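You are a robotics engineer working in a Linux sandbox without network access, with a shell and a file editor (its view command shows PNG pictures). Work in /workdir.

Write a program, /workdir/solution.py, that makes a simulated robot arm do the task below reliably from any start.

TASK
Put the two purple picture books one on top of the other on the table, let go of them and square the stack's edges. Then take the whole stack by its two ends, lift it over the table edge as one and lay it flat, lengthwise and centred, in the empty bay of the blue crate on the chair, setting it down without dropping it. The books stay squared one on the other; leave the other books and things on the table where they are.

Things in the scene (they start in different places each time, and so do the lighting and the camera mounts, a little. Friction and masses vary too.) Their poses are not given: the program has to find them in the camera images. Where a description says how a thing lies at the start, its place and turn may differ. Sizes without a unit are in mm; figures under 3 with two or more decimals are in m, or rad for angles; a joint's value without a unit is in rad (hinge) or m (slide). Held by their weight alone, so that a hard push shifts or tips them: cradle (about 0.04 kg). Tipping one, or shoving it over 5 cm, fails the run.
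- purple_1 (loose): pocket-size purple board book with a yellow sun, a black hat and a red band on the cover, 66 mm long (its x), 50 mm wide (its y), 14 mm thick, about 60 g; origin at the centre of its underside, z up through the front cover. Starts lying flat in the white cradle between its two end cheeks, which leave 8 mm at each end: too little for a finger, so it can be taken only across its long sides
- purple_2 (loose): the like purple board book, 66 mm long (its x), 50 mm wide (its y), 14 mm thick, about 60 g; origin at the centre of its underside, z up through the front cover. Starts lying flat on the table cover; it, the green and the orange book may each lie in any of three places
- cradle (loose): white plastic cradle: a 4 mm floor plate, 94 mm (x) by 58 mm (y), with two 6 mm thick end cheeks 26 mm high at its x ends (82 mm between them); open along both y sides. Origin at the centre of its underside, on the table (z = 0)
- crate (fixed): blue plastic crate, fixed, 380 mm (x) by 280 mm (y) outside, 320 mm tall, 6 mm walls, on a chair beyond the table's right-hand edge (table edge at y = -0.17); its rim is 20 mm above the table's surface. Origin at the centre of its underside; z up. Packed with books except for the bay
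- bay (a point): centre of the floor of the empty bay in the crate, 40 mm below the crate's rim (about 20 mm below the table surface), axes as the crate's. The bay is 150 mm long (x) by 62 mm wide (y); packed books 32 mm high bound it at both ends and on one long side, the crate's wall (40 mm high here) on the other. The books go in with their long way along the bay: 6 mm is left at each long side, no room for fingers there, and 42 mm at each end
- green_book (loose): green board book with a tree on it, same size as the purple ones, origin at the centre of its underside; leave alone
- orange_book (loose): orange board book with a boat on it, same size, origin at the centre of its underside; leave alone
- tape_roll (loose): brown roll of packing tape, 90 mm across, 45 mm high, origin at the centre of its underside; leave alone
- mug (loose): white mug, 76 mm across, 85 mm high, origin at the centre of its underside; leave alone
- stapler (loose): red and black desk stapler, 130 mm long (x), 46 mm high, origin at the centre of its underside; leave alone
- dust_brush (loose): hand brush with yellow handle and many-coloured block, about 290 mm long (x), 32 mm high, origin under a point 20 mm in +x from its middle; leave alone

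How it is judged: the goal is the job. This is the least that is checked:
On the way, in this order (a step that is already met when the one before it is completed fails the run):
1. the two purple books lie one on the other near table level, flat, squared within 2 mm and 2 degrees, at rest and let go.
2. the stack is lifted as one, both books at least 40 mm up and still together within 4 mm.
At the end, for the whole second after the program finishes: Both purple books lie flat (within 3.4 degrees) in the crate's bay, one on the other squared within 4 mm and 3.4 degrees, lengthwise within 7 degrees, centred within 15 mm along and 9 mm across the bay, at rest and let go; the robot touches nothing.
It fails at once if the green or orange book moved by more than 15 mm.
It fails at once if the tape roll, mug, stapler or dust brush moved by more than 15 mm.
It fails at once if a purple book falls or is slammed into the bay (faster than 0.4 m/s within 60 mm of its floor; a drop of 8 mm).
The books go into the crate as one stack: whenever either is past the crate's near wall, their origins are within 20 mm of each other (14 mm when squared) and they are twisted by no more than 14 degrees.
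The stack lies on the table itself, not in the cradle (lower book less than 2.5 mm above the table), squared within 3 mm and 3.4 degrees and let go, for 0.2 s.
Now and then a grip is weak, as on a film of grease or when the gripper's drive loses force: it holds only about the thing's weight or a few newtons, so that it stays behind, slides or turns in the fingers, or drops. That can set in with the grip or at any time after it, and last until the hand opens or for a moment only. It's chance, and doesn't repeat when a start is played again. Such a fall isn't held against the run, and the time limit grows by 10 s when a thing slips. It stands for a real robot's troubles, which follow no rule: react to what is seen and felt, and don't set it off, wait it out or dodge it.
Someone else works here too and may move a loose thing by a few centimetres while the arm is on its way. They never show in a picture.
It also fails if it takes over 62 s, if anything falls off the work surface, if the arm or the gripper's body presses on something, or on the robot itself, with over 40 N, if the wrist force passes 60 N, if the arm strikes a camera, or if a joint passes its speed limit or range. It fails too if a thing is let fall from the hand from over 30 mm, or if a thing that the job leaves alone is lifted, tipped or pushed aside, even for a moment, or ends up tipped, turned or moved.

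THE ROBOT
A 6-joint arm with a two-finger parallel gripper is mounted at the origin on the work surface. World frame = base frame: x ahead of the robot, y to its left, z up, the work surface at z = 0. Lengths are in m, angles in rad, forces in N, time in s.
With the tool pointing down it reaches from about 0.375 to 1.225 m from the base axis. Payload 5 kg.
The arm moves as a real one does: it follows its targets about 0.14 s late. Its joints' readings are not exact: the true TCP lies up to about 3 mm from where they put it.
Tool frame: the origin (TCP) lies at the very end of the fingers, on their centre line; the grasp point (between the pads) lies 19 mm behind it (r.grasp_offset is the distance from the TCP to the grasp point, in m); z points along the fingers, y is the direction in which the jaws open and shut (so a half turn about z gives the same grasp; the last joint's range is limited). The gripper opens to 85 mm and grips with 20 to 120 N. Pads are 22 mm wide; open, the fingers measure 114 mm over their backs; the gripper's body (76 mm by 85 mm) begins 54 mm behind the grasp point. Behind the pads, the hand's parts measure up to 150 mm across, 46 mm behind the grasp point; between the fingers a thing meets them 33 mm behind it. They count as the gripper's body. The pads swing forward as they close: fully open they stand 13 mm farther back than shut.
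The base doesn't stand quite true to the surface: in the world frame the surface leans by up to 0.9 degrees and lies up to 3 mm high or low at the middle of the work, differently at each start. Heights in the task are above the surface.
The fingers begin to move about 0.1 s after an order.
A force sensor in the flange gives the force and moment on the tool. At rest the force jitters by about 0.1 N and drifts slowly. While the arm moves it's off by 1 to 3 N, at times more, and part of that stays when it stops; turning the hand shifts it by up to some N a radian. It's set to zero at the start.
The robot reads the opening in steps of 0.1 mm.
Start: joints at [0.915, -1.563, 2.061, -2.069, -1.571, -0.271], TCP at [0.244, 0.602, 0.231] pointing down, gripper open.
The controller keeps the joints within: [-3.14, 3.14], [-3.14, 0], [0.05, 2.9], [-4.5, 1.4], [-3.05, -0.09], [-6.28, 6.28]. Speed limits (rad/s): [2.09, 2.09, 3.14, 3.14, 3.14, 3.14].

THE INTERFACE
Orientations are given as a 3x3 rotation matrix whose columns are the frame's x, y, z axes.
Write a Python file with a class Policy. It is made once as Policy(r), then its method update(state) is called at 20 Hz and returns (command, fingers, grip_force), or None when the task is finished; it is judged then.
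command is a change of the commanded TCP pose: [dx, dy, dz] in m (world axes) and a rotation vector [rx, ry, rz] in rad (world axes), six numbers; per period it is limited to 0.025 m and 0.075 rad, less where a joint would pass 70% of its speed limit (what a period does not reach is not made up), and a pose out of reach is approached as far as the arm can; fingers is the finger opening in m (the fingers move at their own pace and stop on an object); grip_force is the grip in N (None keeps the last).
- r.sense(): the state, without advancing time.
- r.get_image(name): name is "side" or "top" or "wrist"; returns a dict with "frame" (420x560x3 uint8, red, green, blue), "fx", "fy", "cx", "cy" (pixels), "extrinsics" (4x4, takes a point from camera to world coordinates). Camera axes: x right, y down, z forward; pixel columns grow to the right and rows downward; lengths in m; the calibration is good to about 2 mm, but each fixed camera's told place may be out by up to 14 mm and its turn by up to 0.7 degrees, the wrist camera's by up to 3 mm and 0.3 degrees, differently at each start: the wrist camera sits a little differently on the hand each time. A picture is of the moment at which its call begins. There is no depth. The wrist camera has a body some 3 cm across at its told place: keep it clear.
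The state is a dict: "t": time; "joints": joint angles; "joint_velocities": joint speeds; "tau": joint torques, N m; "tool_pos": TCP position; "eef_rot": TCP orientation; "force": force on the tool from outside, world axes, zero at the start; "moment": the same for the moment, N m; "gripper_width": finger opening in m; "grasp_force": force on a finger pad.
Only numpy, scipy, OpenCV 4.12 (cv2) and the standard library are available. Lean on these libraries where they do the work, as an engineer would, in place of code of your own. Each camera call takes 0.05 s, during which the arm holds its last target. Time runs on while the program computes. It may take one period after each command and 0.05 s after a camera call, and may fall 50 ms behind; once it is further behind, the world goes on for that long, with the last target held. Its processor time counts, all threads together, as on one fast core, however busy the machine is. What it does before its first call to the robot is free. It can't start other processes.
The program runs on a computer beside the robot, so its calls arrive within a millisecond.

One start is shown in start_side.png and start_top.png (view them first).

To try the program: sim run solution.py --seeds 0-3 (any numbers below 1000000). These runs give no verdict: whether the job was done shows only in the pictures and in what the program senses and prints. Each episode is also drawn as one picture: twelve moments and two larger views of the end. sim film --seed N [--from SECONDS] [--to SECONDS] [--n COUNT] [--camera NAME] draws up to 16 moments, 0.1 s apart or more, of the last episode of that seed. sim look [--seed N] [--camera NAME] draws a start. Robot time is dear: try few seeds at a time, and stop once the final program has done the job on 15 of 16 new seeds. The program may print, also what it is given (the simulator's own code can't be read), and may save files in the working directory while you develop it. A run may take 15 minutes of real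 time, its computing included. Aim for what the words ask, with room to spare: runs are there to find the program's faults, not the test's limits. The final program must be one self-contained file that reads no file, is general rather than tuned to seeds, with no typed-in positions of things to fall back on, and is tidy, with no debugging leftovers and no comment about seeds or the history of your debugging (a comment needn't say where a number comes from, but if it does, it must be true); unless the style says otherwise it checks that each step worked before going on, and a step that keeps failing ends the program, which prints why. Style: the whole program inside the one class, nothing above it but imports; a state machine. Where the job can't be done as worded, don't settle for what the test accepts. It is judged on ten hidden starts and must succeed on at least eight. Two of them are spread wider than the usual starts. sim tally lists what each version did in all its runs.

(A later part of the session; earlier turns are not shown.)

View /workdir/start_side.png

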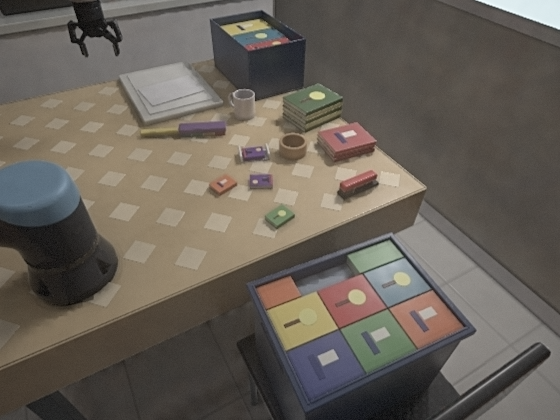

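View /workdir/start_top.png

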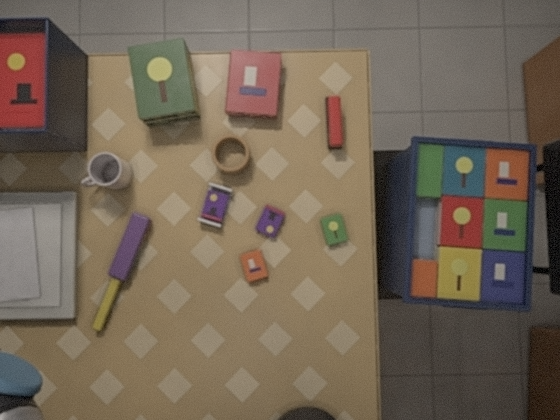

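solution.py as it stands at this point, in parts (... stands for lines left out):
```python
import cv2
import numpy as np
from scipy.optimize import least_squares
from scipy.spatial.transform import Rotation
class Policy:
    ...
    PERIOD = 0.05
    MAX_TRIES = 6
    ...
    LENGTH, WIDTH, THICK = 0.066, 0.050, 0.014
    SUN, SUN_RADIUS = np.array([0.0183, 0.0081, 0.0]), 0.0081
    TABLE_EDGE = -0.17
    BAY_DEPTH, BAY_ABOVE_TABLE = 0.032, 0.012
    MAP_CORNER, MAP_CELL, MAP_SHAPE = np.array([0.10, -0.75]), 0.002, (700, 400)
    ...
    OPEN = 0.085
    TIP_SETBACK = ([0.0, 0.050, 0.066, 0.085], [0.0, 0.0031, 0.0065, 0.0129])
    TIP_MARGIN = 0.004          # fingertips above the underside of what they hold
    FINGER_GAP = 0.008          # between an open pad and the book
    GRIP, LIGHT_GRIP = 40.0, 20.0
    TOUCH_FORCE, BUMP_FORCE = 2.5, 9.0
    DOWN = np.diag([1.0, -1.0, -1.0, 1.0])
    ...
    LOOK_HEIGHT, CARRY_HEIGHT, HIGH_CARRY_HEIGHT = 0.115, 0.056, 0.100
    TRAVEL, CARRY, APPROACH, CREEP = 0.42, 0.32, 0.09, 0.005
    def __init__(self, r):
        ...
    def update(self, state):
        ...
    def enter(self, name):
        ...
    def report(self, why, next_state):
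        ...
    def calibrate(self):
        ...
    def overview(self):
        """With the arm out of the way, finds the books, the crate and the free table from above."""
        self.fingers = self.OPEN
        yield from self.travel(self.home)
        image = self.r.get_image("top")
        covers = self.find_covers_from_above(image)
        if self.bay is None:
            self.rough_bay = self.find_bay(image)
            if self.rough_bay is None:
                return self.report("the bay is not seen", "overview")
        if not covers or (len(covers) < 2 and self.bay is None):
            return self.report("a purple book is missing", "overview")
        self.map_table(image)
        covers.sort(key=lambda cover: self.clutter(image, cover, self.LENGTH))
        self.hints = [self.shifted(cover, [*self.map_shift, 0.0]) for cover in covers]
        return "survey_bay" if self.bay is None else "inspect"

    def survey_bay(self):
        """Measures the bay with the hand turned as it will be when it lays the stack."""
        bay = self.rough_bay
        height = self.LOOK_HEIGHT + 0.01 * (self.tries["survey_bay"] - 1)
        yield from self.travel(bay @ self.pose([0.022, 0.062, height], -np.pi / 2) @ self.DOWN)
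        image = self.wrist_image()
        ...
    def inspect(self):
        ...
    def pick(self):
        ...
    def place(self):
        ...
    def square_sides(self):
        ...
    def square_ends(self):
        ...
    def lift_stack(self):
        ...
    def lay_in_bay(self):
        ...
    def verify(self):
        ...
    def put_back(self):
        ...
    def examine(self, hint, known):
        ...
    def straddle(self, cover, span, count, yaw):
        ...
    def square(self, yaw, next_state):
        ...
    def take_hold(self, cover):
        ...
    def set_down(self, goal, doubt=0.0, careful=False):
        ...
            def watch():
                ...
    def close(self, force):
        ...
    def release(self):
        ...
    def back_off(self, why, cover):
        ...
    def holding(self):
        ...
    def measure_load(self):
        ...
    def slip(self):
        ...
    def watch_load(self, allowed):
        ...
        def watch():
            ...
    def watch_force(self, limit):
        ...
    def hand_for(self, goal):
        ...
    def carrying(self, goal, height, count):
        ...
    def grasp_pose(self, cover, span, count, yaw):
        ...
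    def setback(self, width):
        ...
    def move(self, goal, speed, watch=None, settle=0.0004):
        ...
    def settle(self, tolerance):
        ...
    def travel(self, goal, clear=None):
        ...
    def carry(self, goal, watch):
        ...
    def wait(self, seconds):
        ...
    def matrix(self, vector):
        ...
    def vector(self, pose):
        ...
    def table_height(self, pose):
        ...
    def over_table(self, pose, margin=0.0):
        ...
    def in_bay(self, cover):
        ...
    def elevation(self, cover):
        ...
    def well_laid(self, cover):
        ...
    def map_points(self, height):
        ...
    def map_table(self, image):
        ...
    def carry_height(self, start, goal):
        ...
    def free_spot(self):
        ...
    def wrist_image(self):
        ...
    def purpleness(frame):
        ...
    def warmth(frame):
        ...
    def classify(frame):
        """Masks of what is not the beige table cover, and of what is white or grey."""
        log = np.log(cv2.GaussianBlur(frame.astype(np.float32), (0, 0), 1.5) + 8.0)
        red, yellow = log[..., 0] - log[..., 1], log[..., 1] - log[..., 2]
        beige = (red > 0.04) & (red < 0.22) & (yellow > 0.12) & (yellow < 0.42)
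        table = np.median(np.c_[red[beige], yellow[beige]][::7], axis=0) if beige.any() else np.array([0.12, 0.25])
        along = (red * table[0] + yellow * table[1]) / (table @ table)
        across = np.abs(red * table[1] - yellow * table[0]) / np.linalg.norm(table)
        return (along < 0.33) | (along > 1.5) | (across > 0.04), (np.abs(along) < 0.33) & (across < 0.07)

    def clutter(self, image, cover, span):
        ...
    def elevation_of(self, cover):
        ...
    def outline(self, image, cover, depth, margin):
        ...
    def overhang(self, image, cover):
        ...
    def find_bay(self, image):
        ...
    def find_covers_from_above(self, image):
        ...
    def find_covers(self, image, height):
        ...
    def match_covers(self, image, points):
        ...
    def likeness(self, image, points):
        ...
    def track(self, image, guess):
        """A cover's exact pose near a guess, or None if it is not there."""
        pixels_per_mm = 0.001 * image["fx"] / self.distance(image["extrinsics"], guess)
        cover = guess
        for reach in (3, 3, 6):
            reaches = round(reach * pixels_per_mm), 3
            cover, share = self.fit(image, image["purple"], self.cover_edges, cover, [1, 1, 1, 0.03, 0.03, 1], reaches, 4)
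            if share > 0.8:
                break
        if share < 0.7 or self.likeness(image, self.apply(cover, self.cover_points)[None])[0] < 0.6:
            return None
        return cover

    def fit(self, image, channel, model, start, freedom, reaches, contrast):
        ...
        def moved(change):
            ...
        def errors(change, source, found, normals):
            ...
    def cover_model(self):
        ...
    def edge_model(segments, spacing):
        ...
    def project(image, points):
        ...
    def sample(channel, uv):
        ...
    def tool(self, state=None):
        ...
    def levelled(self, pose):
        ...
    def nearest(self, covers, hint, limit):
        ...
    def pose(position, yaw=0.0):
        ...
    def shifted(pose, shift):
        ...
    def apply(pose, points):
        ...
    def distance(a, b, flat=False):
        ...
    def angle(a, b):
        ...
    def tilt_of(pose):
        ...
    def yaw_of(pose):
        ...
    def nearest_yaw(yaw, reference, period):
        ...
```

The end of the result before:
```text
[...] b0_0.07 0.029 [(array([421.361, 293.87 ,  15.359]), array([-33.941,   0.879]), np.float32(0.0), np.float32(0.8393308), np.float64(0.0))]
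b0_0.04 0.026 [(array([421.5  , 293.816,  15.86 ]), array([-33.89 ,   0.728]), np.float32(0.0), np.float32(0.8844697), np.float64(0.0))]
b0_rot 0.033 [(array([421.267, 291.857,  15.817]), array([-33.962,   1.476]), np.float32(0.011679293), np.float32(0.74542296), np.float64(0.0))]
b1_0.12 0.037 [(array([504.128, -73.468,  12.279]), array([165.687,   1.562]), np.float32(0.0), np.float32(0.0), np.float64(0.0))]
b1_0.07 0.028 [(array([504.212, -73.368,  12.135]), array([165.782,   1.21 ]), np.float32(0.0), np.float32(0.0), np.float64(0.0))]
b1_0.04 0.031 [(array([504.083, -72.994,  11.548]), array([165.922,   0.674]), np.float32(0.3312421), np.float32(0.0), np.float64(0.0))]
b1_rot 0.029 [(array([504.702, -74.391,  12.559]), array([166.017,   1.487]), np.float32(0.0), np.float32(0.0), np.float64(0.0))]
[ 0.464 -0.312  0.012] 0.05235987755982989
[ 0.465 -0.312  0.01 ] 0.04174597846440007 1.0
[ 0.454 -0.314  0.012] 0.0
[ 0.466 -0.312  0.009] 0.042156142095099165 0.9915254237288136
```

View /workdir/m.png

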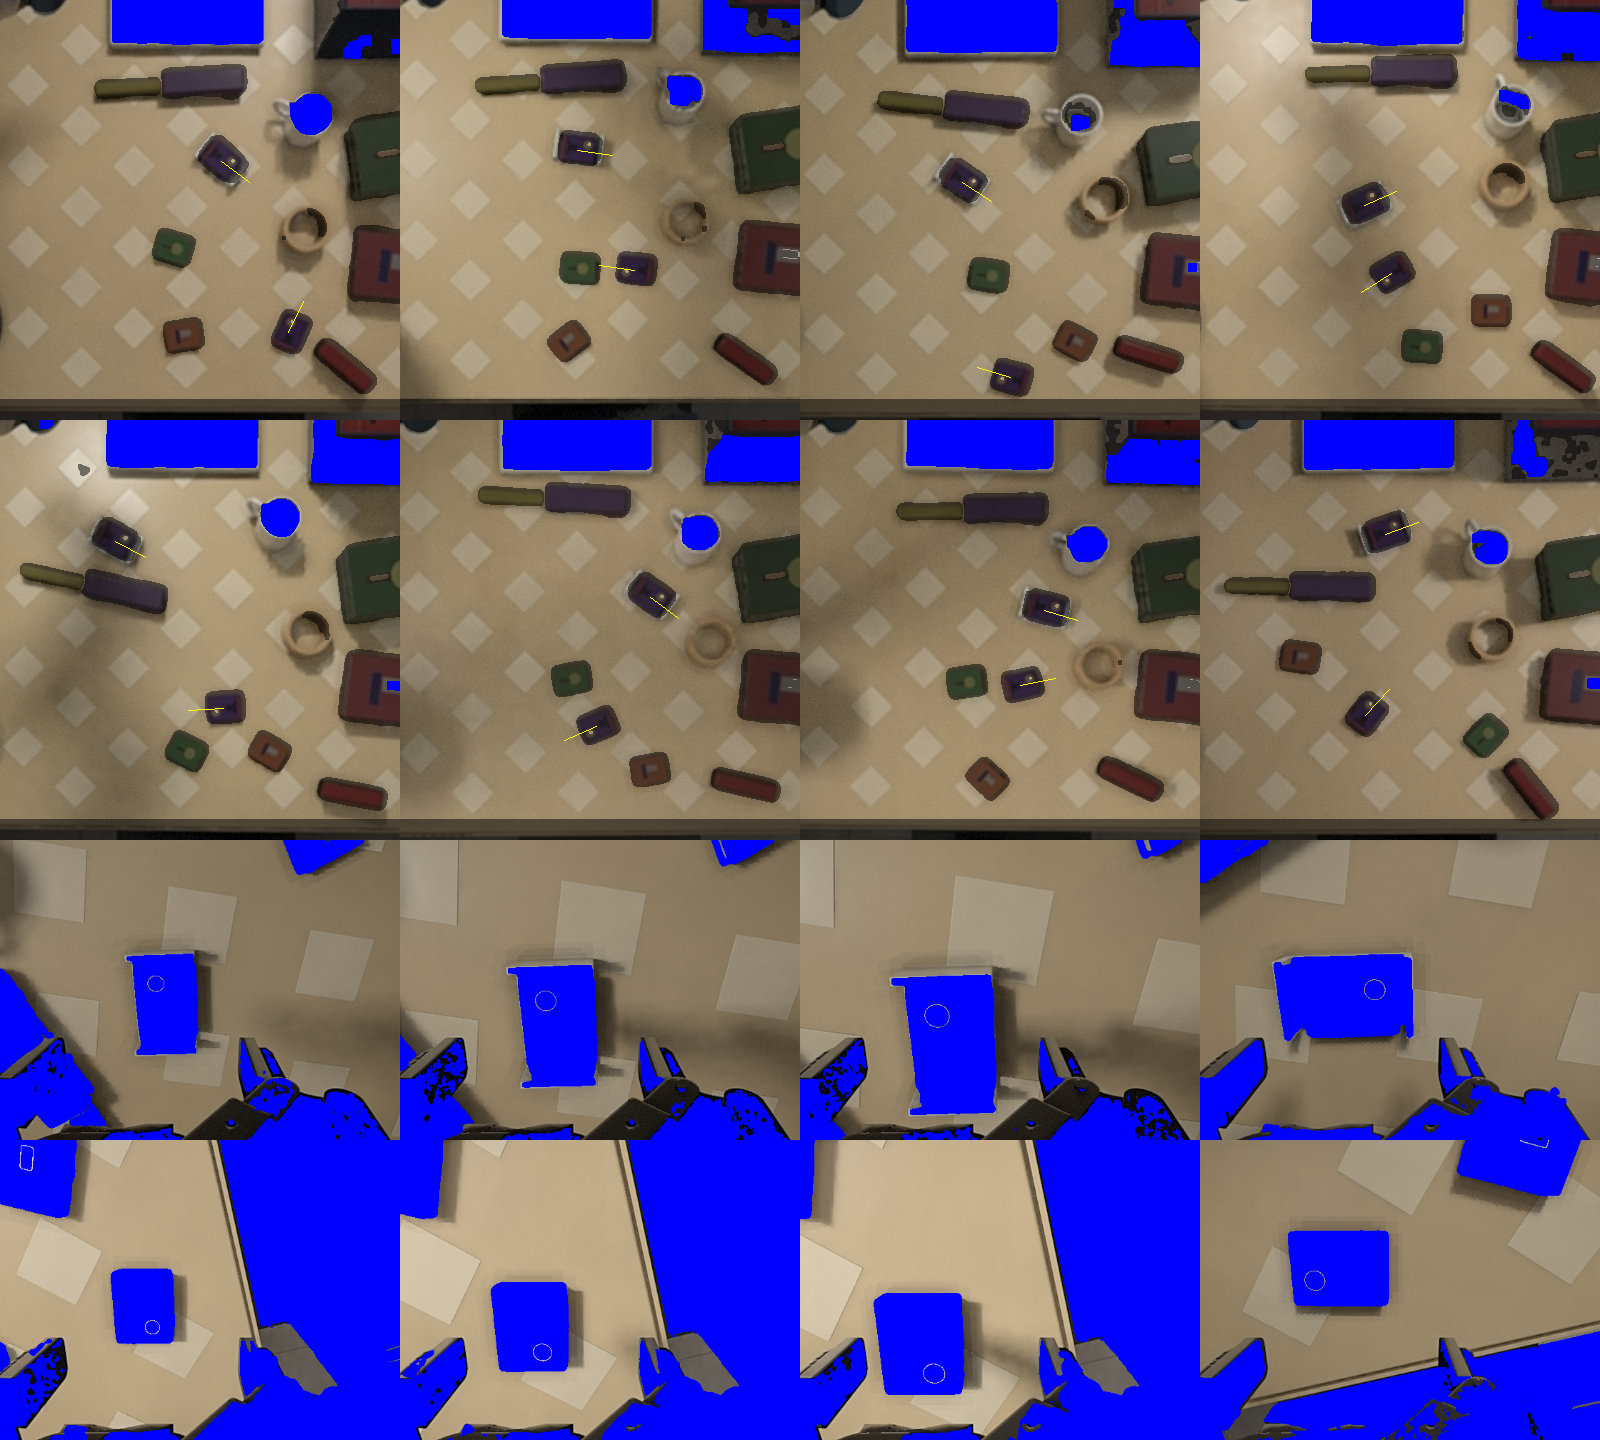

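```bash
cd /workdir; python3 - <<'E'
s=open('/workdir/solution.py').read()
def rep(a,b):
    global s
    assert s.count(a)==1,(a,s.count(a));s=s.replace(a,b)
rep("(along > 1.5)","(along > 1.25)")
rep("covers.sort(key=lambda cover: self.clutter(image, cover, self.LENGTH))","covers.sort(key=lambda cover: self.clutter(image, cover, self.LENGTH) - self.clutter(image, cover, self.WIDTH))")
open('/workdir/solution.py','w').write(s)
E
python3 off.py >/dev/null
cat > devtail.py <<'E'

import pickle as _pk, time as _tm, os as _os
_Base = Policy
class Policy(_Base):
    def __init__(s, r):
        np.set_printoptions(precision=1, suppress=True, linewidth=220)
        s.ims=[]; s.log=[]; s.fn=f'd/run_{_tm.time_ns()%10**11}.pk'; print(s.fn); s.tl=[]
        super().__init__(r)
    def P(s,*a): print(f"{s.now['t']:5.2f}",*a)
    def d(s,T): return None if T is None else (str(T[:3,3]*1e3),str(np.degrees([s.yaw_of(T),s.tilt_of(T)])))
    def wrist_image(s):
        im=super().wrist_image(); s.ims.append((s.now['t'],s.state,{k:v for k,v in im.items() if k!='purple'},s.now,s.held)); return im
    def update(s,st):
        s.log.append((s.state,st,s.target.copy()))
        out=super().update(st)
        if out is None: s.save()
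        return out
    def save(s):
        _pk.dump((s.ims,s.log),open(s.fn,'wb')); print('timeline',' '.join(s.tl))
    def enter(s,name):
        s.tl.append(f"{name}@{s.now['t']:.1f}")
        if s.state=='survey_bay': s.P('bay',s.d(s.bay),'shift',s.map_shift*1e3,'mount',s.mount_fix[:3,3]*1e3)
        if s.state=='verify':
            im=s.ims[-1][2];im=dict(im,purple=s.purpleness(im['frame']));c=s.track(im,s.stack)
            s.P('FINAL',c is not None and (s.d(np.linalg.inv(s.bay)@c),round(s.overhang(im,c)*1e6)))
        return super().enter(name)
    def examine(s,h,k):
        b=yield from super().examine(h,k)
        s.P('examine',b and (s.d(b['pose']),b['spans'],round(b['overhang']*1e6),round(s.elevation(b['pose'])*1e3,1)));return b
    def close(s,f):
        yield from super().close(f)
        s.P('closed',s.state,round(s.now['gripper_width']*1e3,1),round(s.now['grasp_force'],1),s.now['force'])
    def set_down(s,g,*a,**k):
        n=len(s.log);t=yield from super().set_down(g,*a,**k)
        s.P('set_down',t,'err',(s.tool()@s.held-g)[:3,3]*1e3,'held',s.d(s.DOWN@s.held),'slip',round(s.slip()*1e3,1),'Fz',np.array([l[1]['force'][2] for l in s.log[-4:]]));return t
E
cat > run.sh <<'E'
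cat solution.py devtail.py > dev.py; sim run dev.py --seeds $1
E
sh run.sh 3
```

View /workdir/m.png

```text
seed 3: ran (36.65 s, 0.15 s of it while the program computed)
  peaks (forces smoothed over 0.04 s; joint_speed as a share of its limit): {'wrist_N': 12.84, 'joint_speed': 0.52}; upsets: ['purple_2 was moved 25 mm at 1.8 s']
  printed:
    d/run_26562306321.pk
     2.92 bay ('[ 465.8 -313.4    6.1]', '[2.5 0. ]') shift [-2.2  6.6] mount [-0.1 -1.1  2.6]
     4.53 examine (('[506.4 -73.9   8.6]', '[165.8   0. ]'), [0.05, 0.066], 0, np.float64(14.6))
     6.03 examine (('[422.7 293.5  12.4]', '[-33.8   0. ]'), [0.05], 0, np.float64(18.4))
     7.97 closed pick 49.0 41.0 [-1.  -2.7  5.9]
    14.22 set_down None err [-0.1  0.1  0.4] held ('[ 0.   0.4 13.1]', '[0.2 0.6]') slip 0.3 Fz [-0.9 -0.9  0.7  3.2]
    15.47 closed square_sides 49.7 21.6 [-3.  -0.5  2.2]
    18.98 closed square_ends 65.7 22.2 [-2.4 -2.6  2.5]
    20.12 closed lift_stack 65.4 44.3 [-2.1 -2.3  5.1]
    24.77 set_down None err [ 0.1 -0.  -0.2] held ('[-0.2  0.3 30.5]', '[-89.9   0.7]') slip 0.1 Fz [-1.3 -1.4 -1.4 10. ]
    26.0 s, verify: the stack does not lie as it should -> inspect
    25.98 FINAL (('[-0.1 -0.4 -4.5]', '[179.9   5.2]'), 26)
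    27.18 examine (('[ 466.  -313.8    0.5]', '[-177.4    0. ]'), [0.066], 0, np.float64(26.5))
    29.32 closed square_ends 65.7 22.9 [-1.7 -2.5  2.8]
    30.48 closed lift_stack 65.4 45.0 [-1.3 -2.7  4.7]
    34.02 set_down None err [ 0.1 -0.  -0.3] held ('[ 0.1  0.3 30.2]', '[-90.    0.5]') slip 0.0 Fz [-1.6 -1.6 -1.7 11.1]
    35.2 s, verify: the stack lies in the bay -> done
    35.23 FINAL (('[-0.1 -0.  -4.5]', '[180.    1.9]'), 0)
    timeline overview@0.1 survey_bay@0.1 inspect@2.9 pick@6.0 place@8.8 square_sides@14.5 square_ends@15.7 lift_stack@19.7 lay_in_bay@21.0 verify@25.0 inspect@26.0 square_ends@27.2 lift_stack@30.0 lay_in_bay@31.5 verify@34.3 done@35.2
seed 3 drawn, picture: /workdir/pics/film_11_3.png
1 run
```

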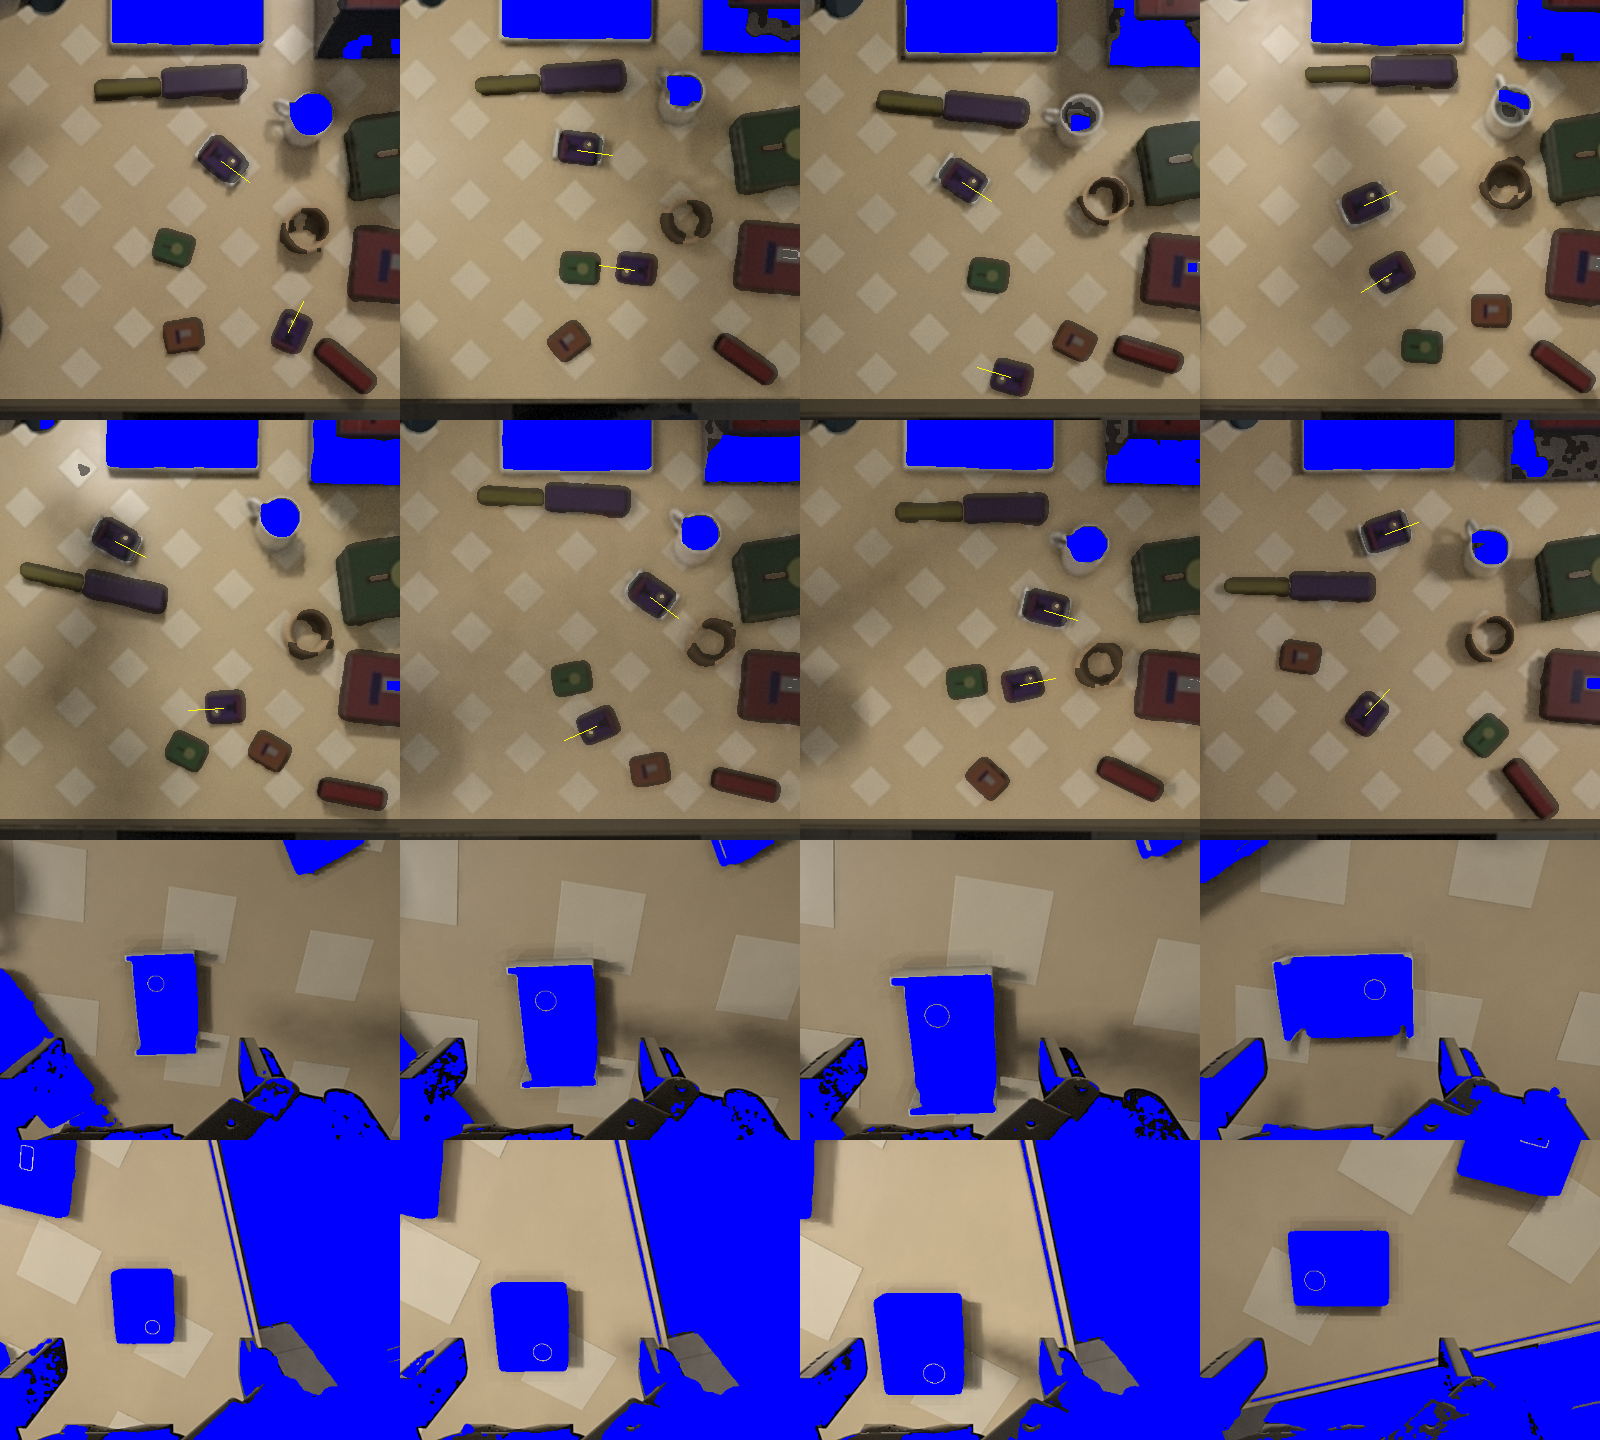

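```bash
cd /workdir; cat > show.py <<'E'
import pickle,sys,cv2,numpy as np
ims,log=pickle.load(open(sys.argv[1],'rb'));a,b=float(sys.argv[2]),float(sys.argv[3]);n=int(sys.argv[4]) if len(sys.argv)>4 else 12
S=[i for i in ims if a<=i[0]<=b];S=[S[k] for k in np.unique(np.linspace(0,len(S)-1,n).round().astype(int))]
o=[]
for t,st,im,now,h in S:
    f=im['frame'][...,::-1].copy();cv2.putText(f,f'{t:.2f} {st} w{now["gripper_width"]*1e3:.1f} F{now["grasp_force"]:.0f}',(5,20),0,.6,(0,255,255),2);o.append(f)
while len(o)%3:o.append(o[0]*0)
cv2.imwrite('m.png',np.vstack([np.hstack(o[i:i+3]) for i in range(0,len(o),3)]))
E
python3 show.py d/run_26562306321.pk 7 27.2 12
```

View /workdir/m.png

View /workdir/pics/film_11_3.png

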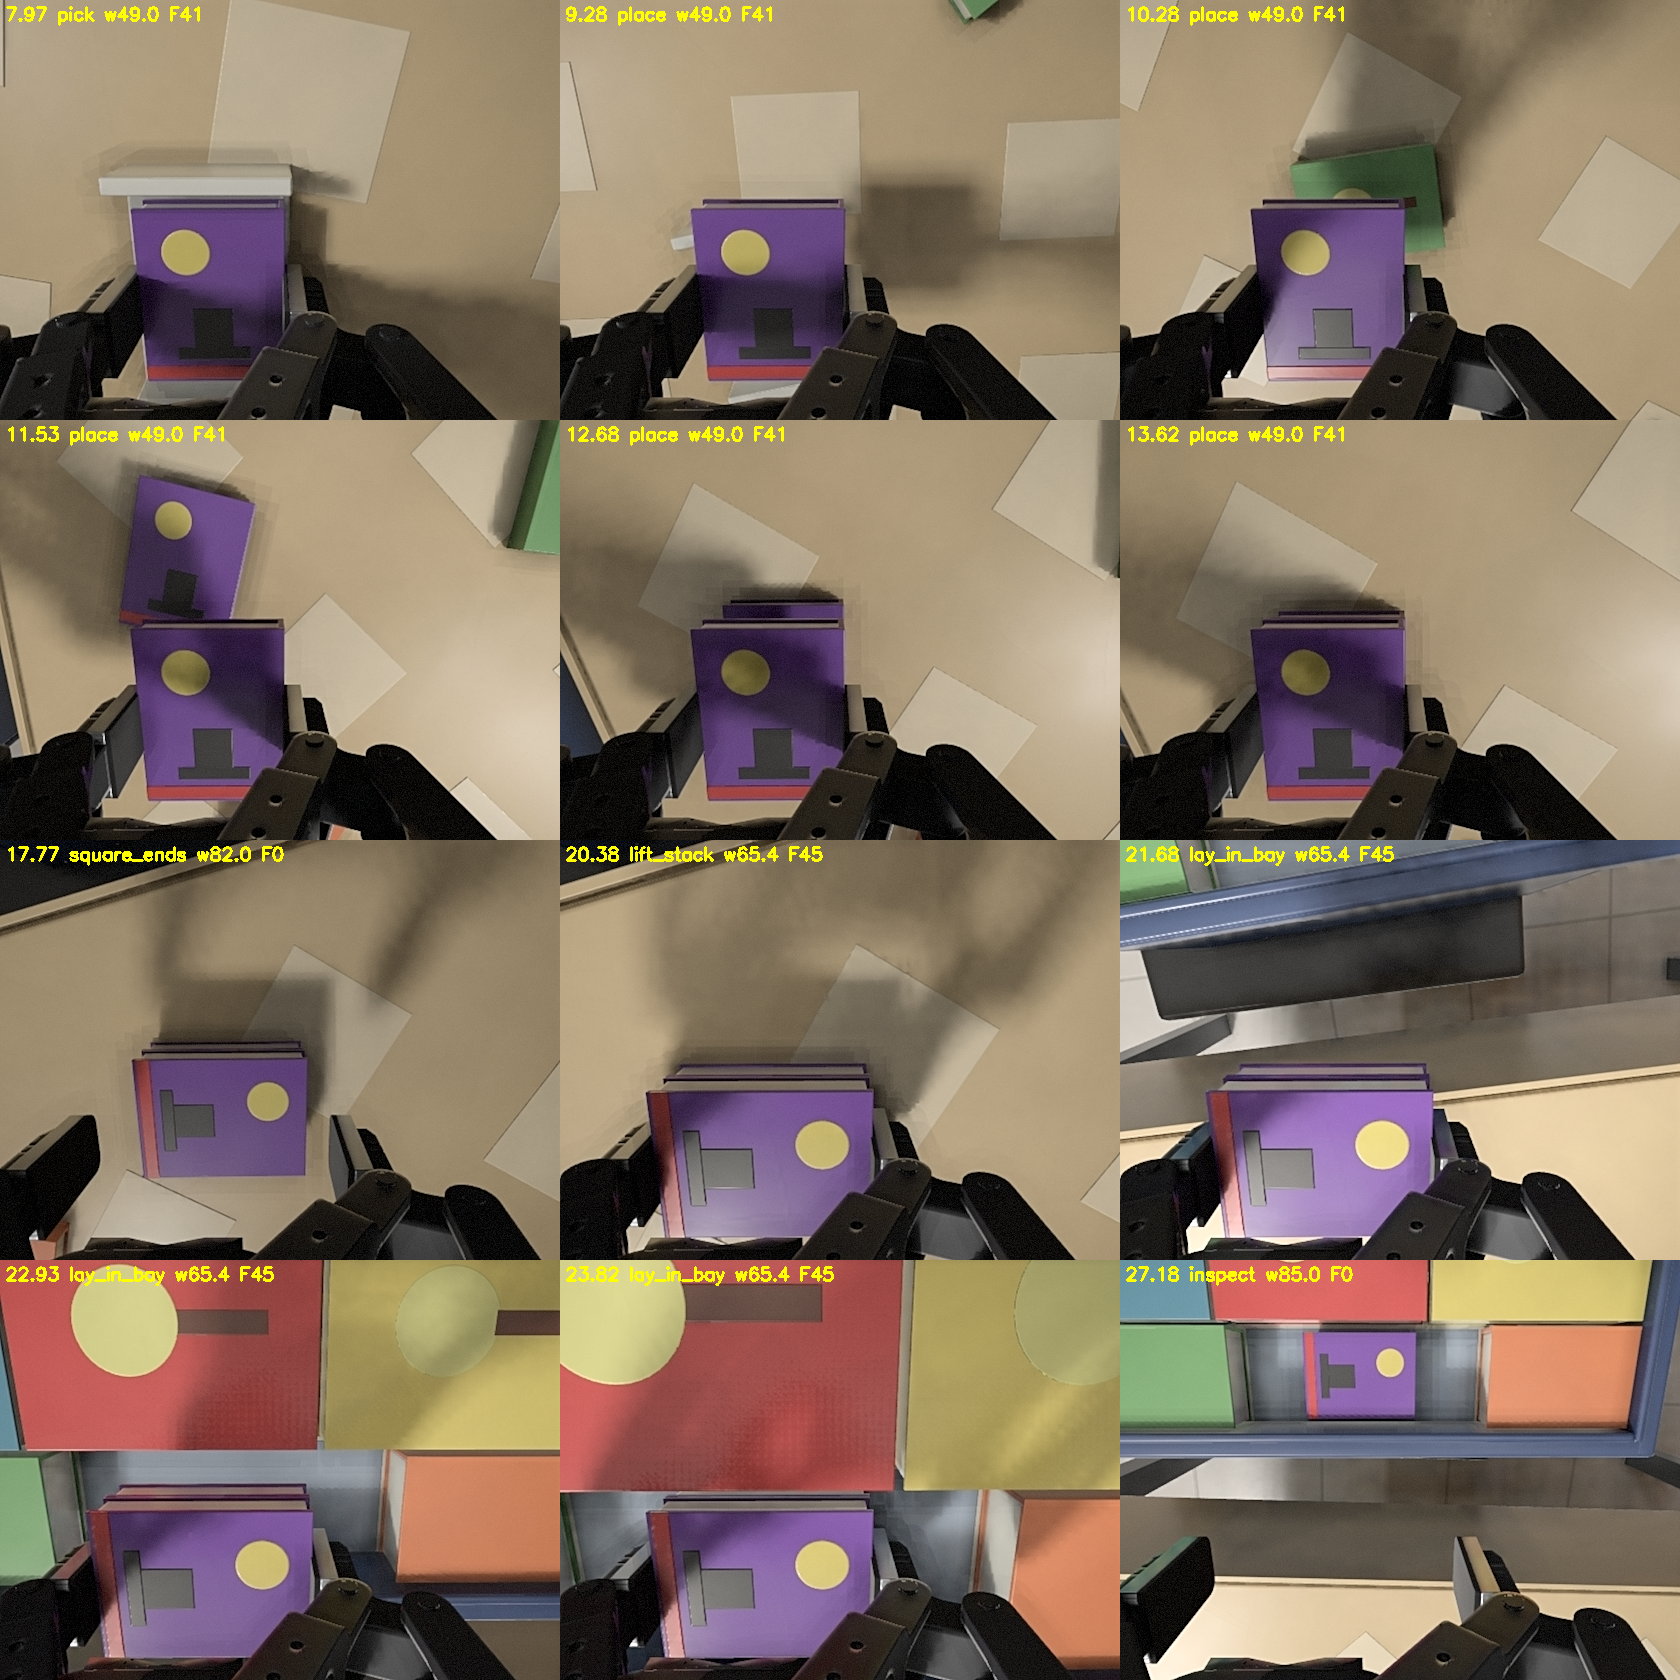

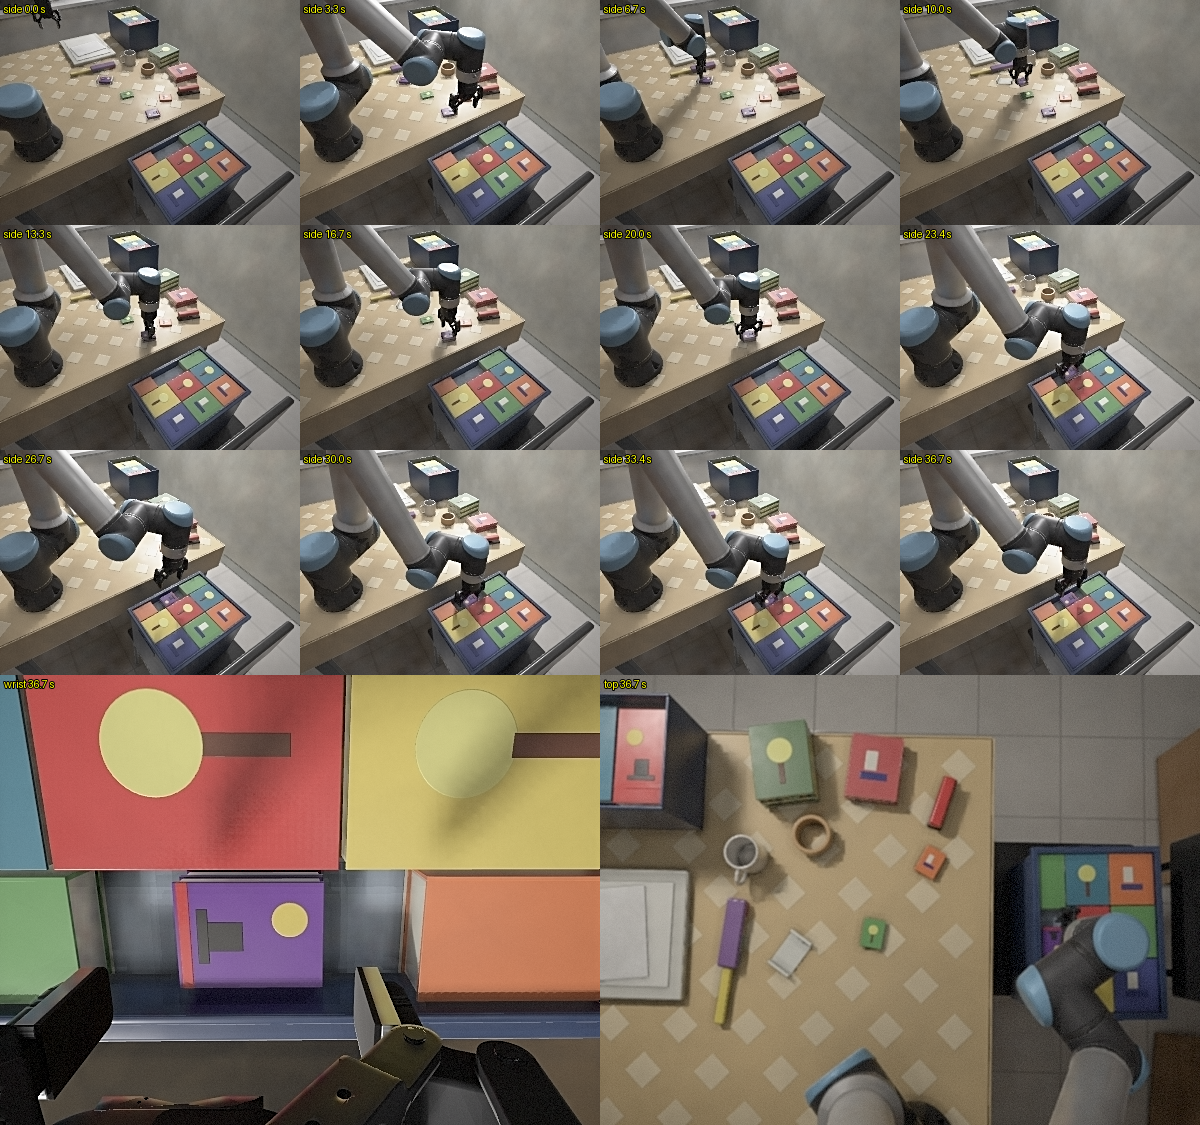

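```bash
cd /workdir; python3 - <<'E'
s=open('/workdir/solution.py').read()
def rep(a,b):
    global s
    assert s.count(a)==1,(a,s.count(a));s=s.replace(a,b)
rep('''        cover = guess
        for reach in (3, 3, 6):''','''        # Where a side of the book faces the camera, its purple binding blurs the cover's rim.
        points, tangents = self.cover_edges
        camera = (np.linalg.inv(guess) @ image["extrinsics"])[:2, 3]
        half = np.array([self.LENGTH, self.WIDTH]) / 2
        blurred = ((np.abs(points[:, :2]) > half + 0.0003) & (np.sign(points[:, :2]) * camera > half)).any(1)
        edges, cover = (points[~blurred], tangents[~blurred]), guess
        for reach in (3, 3, 6):''')
rep('self.fit(image, image["purple"], self.cover_edges, cover,','self.fit(image, image["purple"], edges, cover,')
open('/workdir/solution.py','w').write(s)
E
cat > ev.py <<'E'
import pickle,sys,numpy as np,time
from solution import Policy
np.set_printoptions(precision=1,suppress=True,linewidth=200)
class R:
    def sense(s): return log[0][1]
class P(Policy):
    def fit(s,*a):
        o=super().fit(*a);s.sh=o[1];s.c=o[0];return o
for fn in sys.argv[1:]:
    ims,log=pickle.load(open(fn,'rb'));p=P(R());rows={}
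    C=np.linalg.inv(p.tool(ims[0][3]))@ims[0][2]['extrinsics']
    for t,st,im,now,h in ims:
        im['purple']=p.purpleness(im['frame'])
        if h is not None:
            T=im['extrinsics']@np.linalg.inv(C);c=p.track(im,T@h);l=p.likeness(im,p.apply(p.c,p.cover_points)[None])[0];H=p.DOWN@np.linalg.inv(T)@p.c
            rows.setdefault(st,[]).append(np.r_[H[:3,3]*1e3,np.degrees(H[:2,2]),p.sh*100,l*100])
        elif st!='survey_bay':
            z=0.005 if st=='verify' else .02
            for c in p.find_covers(im,z):
                p.track(im,c);print(f'{t:5.1f} {st:13}',c[:3,3]*1e3,np.degrees(c[:2,2]),round(p.sh,2),round(p.likeness(im,p.apply(c,p.cover_points)[None])[0],2))
    for k,v in rows.items(): v=np.array(v);print(k,len(v),v.min(0),v.max(0))
E
python3 ev.py d/run_26562306321.pk
```

```text
  4.0 inspect       [506.1 -73.9   8.9] [-0.1  1.2] 1.0 0.91
  4.5 inspect       [506.4 -73.9   8.6] [-0.7  1.1] 1.0 0.92
  6.0 inspect       [422.7 293.5  12.4] [0.1 1.1] 1.0 0.93
  6.9 pick          [421.8 293.8  12.9] [-0.7 -0.1] 1.0 0.87
  8.0 pick          [422.1 294.4  12.8] [-0.5 -0.2] 0.83 0.83
 14.5 place         [505.5 -74.9  23.2] [-0.6 -0.4] 0.98 0.87
 15.7 square_sides  [505.9 -75.5  22.7] [-0.9 -0.3] 0.93 0.88
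 17.8 square_ends   [505.2 -74.   23. ] [-0.5  0.6] 1.0 0.91
 19.2 square_ends   [505.7 -74.   23.4] [-0.5  0.6] 0.93 0.88
 19.7 lift_stack    [505.7 -74.   23.4] [-0.5  0.6] 0.93 0.88
 20.1 lift_stack    [506.  -73.9  22.9] [-0.6  0.2] 0.89 0.84
 26.0 verify        [ 465.7 -313.6    1.4] [-0.3  6.3] 0.89 0.88
 27.2 inspect       [ 466.  -313.8    0.5] [-0.4  0.5] 1.0 0.93
 28.1 square_ends   [ 465.7 -313.4    1.8] [-0.6  0.9] 1.0 0.91
 29.6 square_ends   [ 466.  -313.5    1.9] [-1.1  0.6] 0.92 0.9
 30.0 lift_stack    [ 466.  -313.5    2. ] [-1.   0.5] 0.92 0.9
 30.5 lift_stack    [ 466.4 -313.3    1.3] [-1.1 -0. ] 0.89 0.86
 35.2 verify        [ 465.7 -313.5    1.5] [-0.4  1.9] 1.0 0.91
pick 3 [-0.4  0.4 12.5 -0.4 -0.1 81.6 82.6] [-0.4  0.4 12.6 -0.3 -0.1 84.  83.2]
place 22 [-0.7  0.5 12.1 -0.4 -0.3 81.6 83.2] [-0.4  0.6 12.6 -0.1  0.1 92.  91.5]
lift_stack 7 [-0.5  0.4 29.8 -0.1 -0.9 87.3 84.1] [-0.3  0.5 30.1  0.1 -0.5 88.6 85.3]
lay_in_bay 25 [-0.6  0.4 29.7 -0.2 -1.  85.4 83.5] [-0.3  0.5 30.1  0.3 -0.6 88.6 85.4]
```

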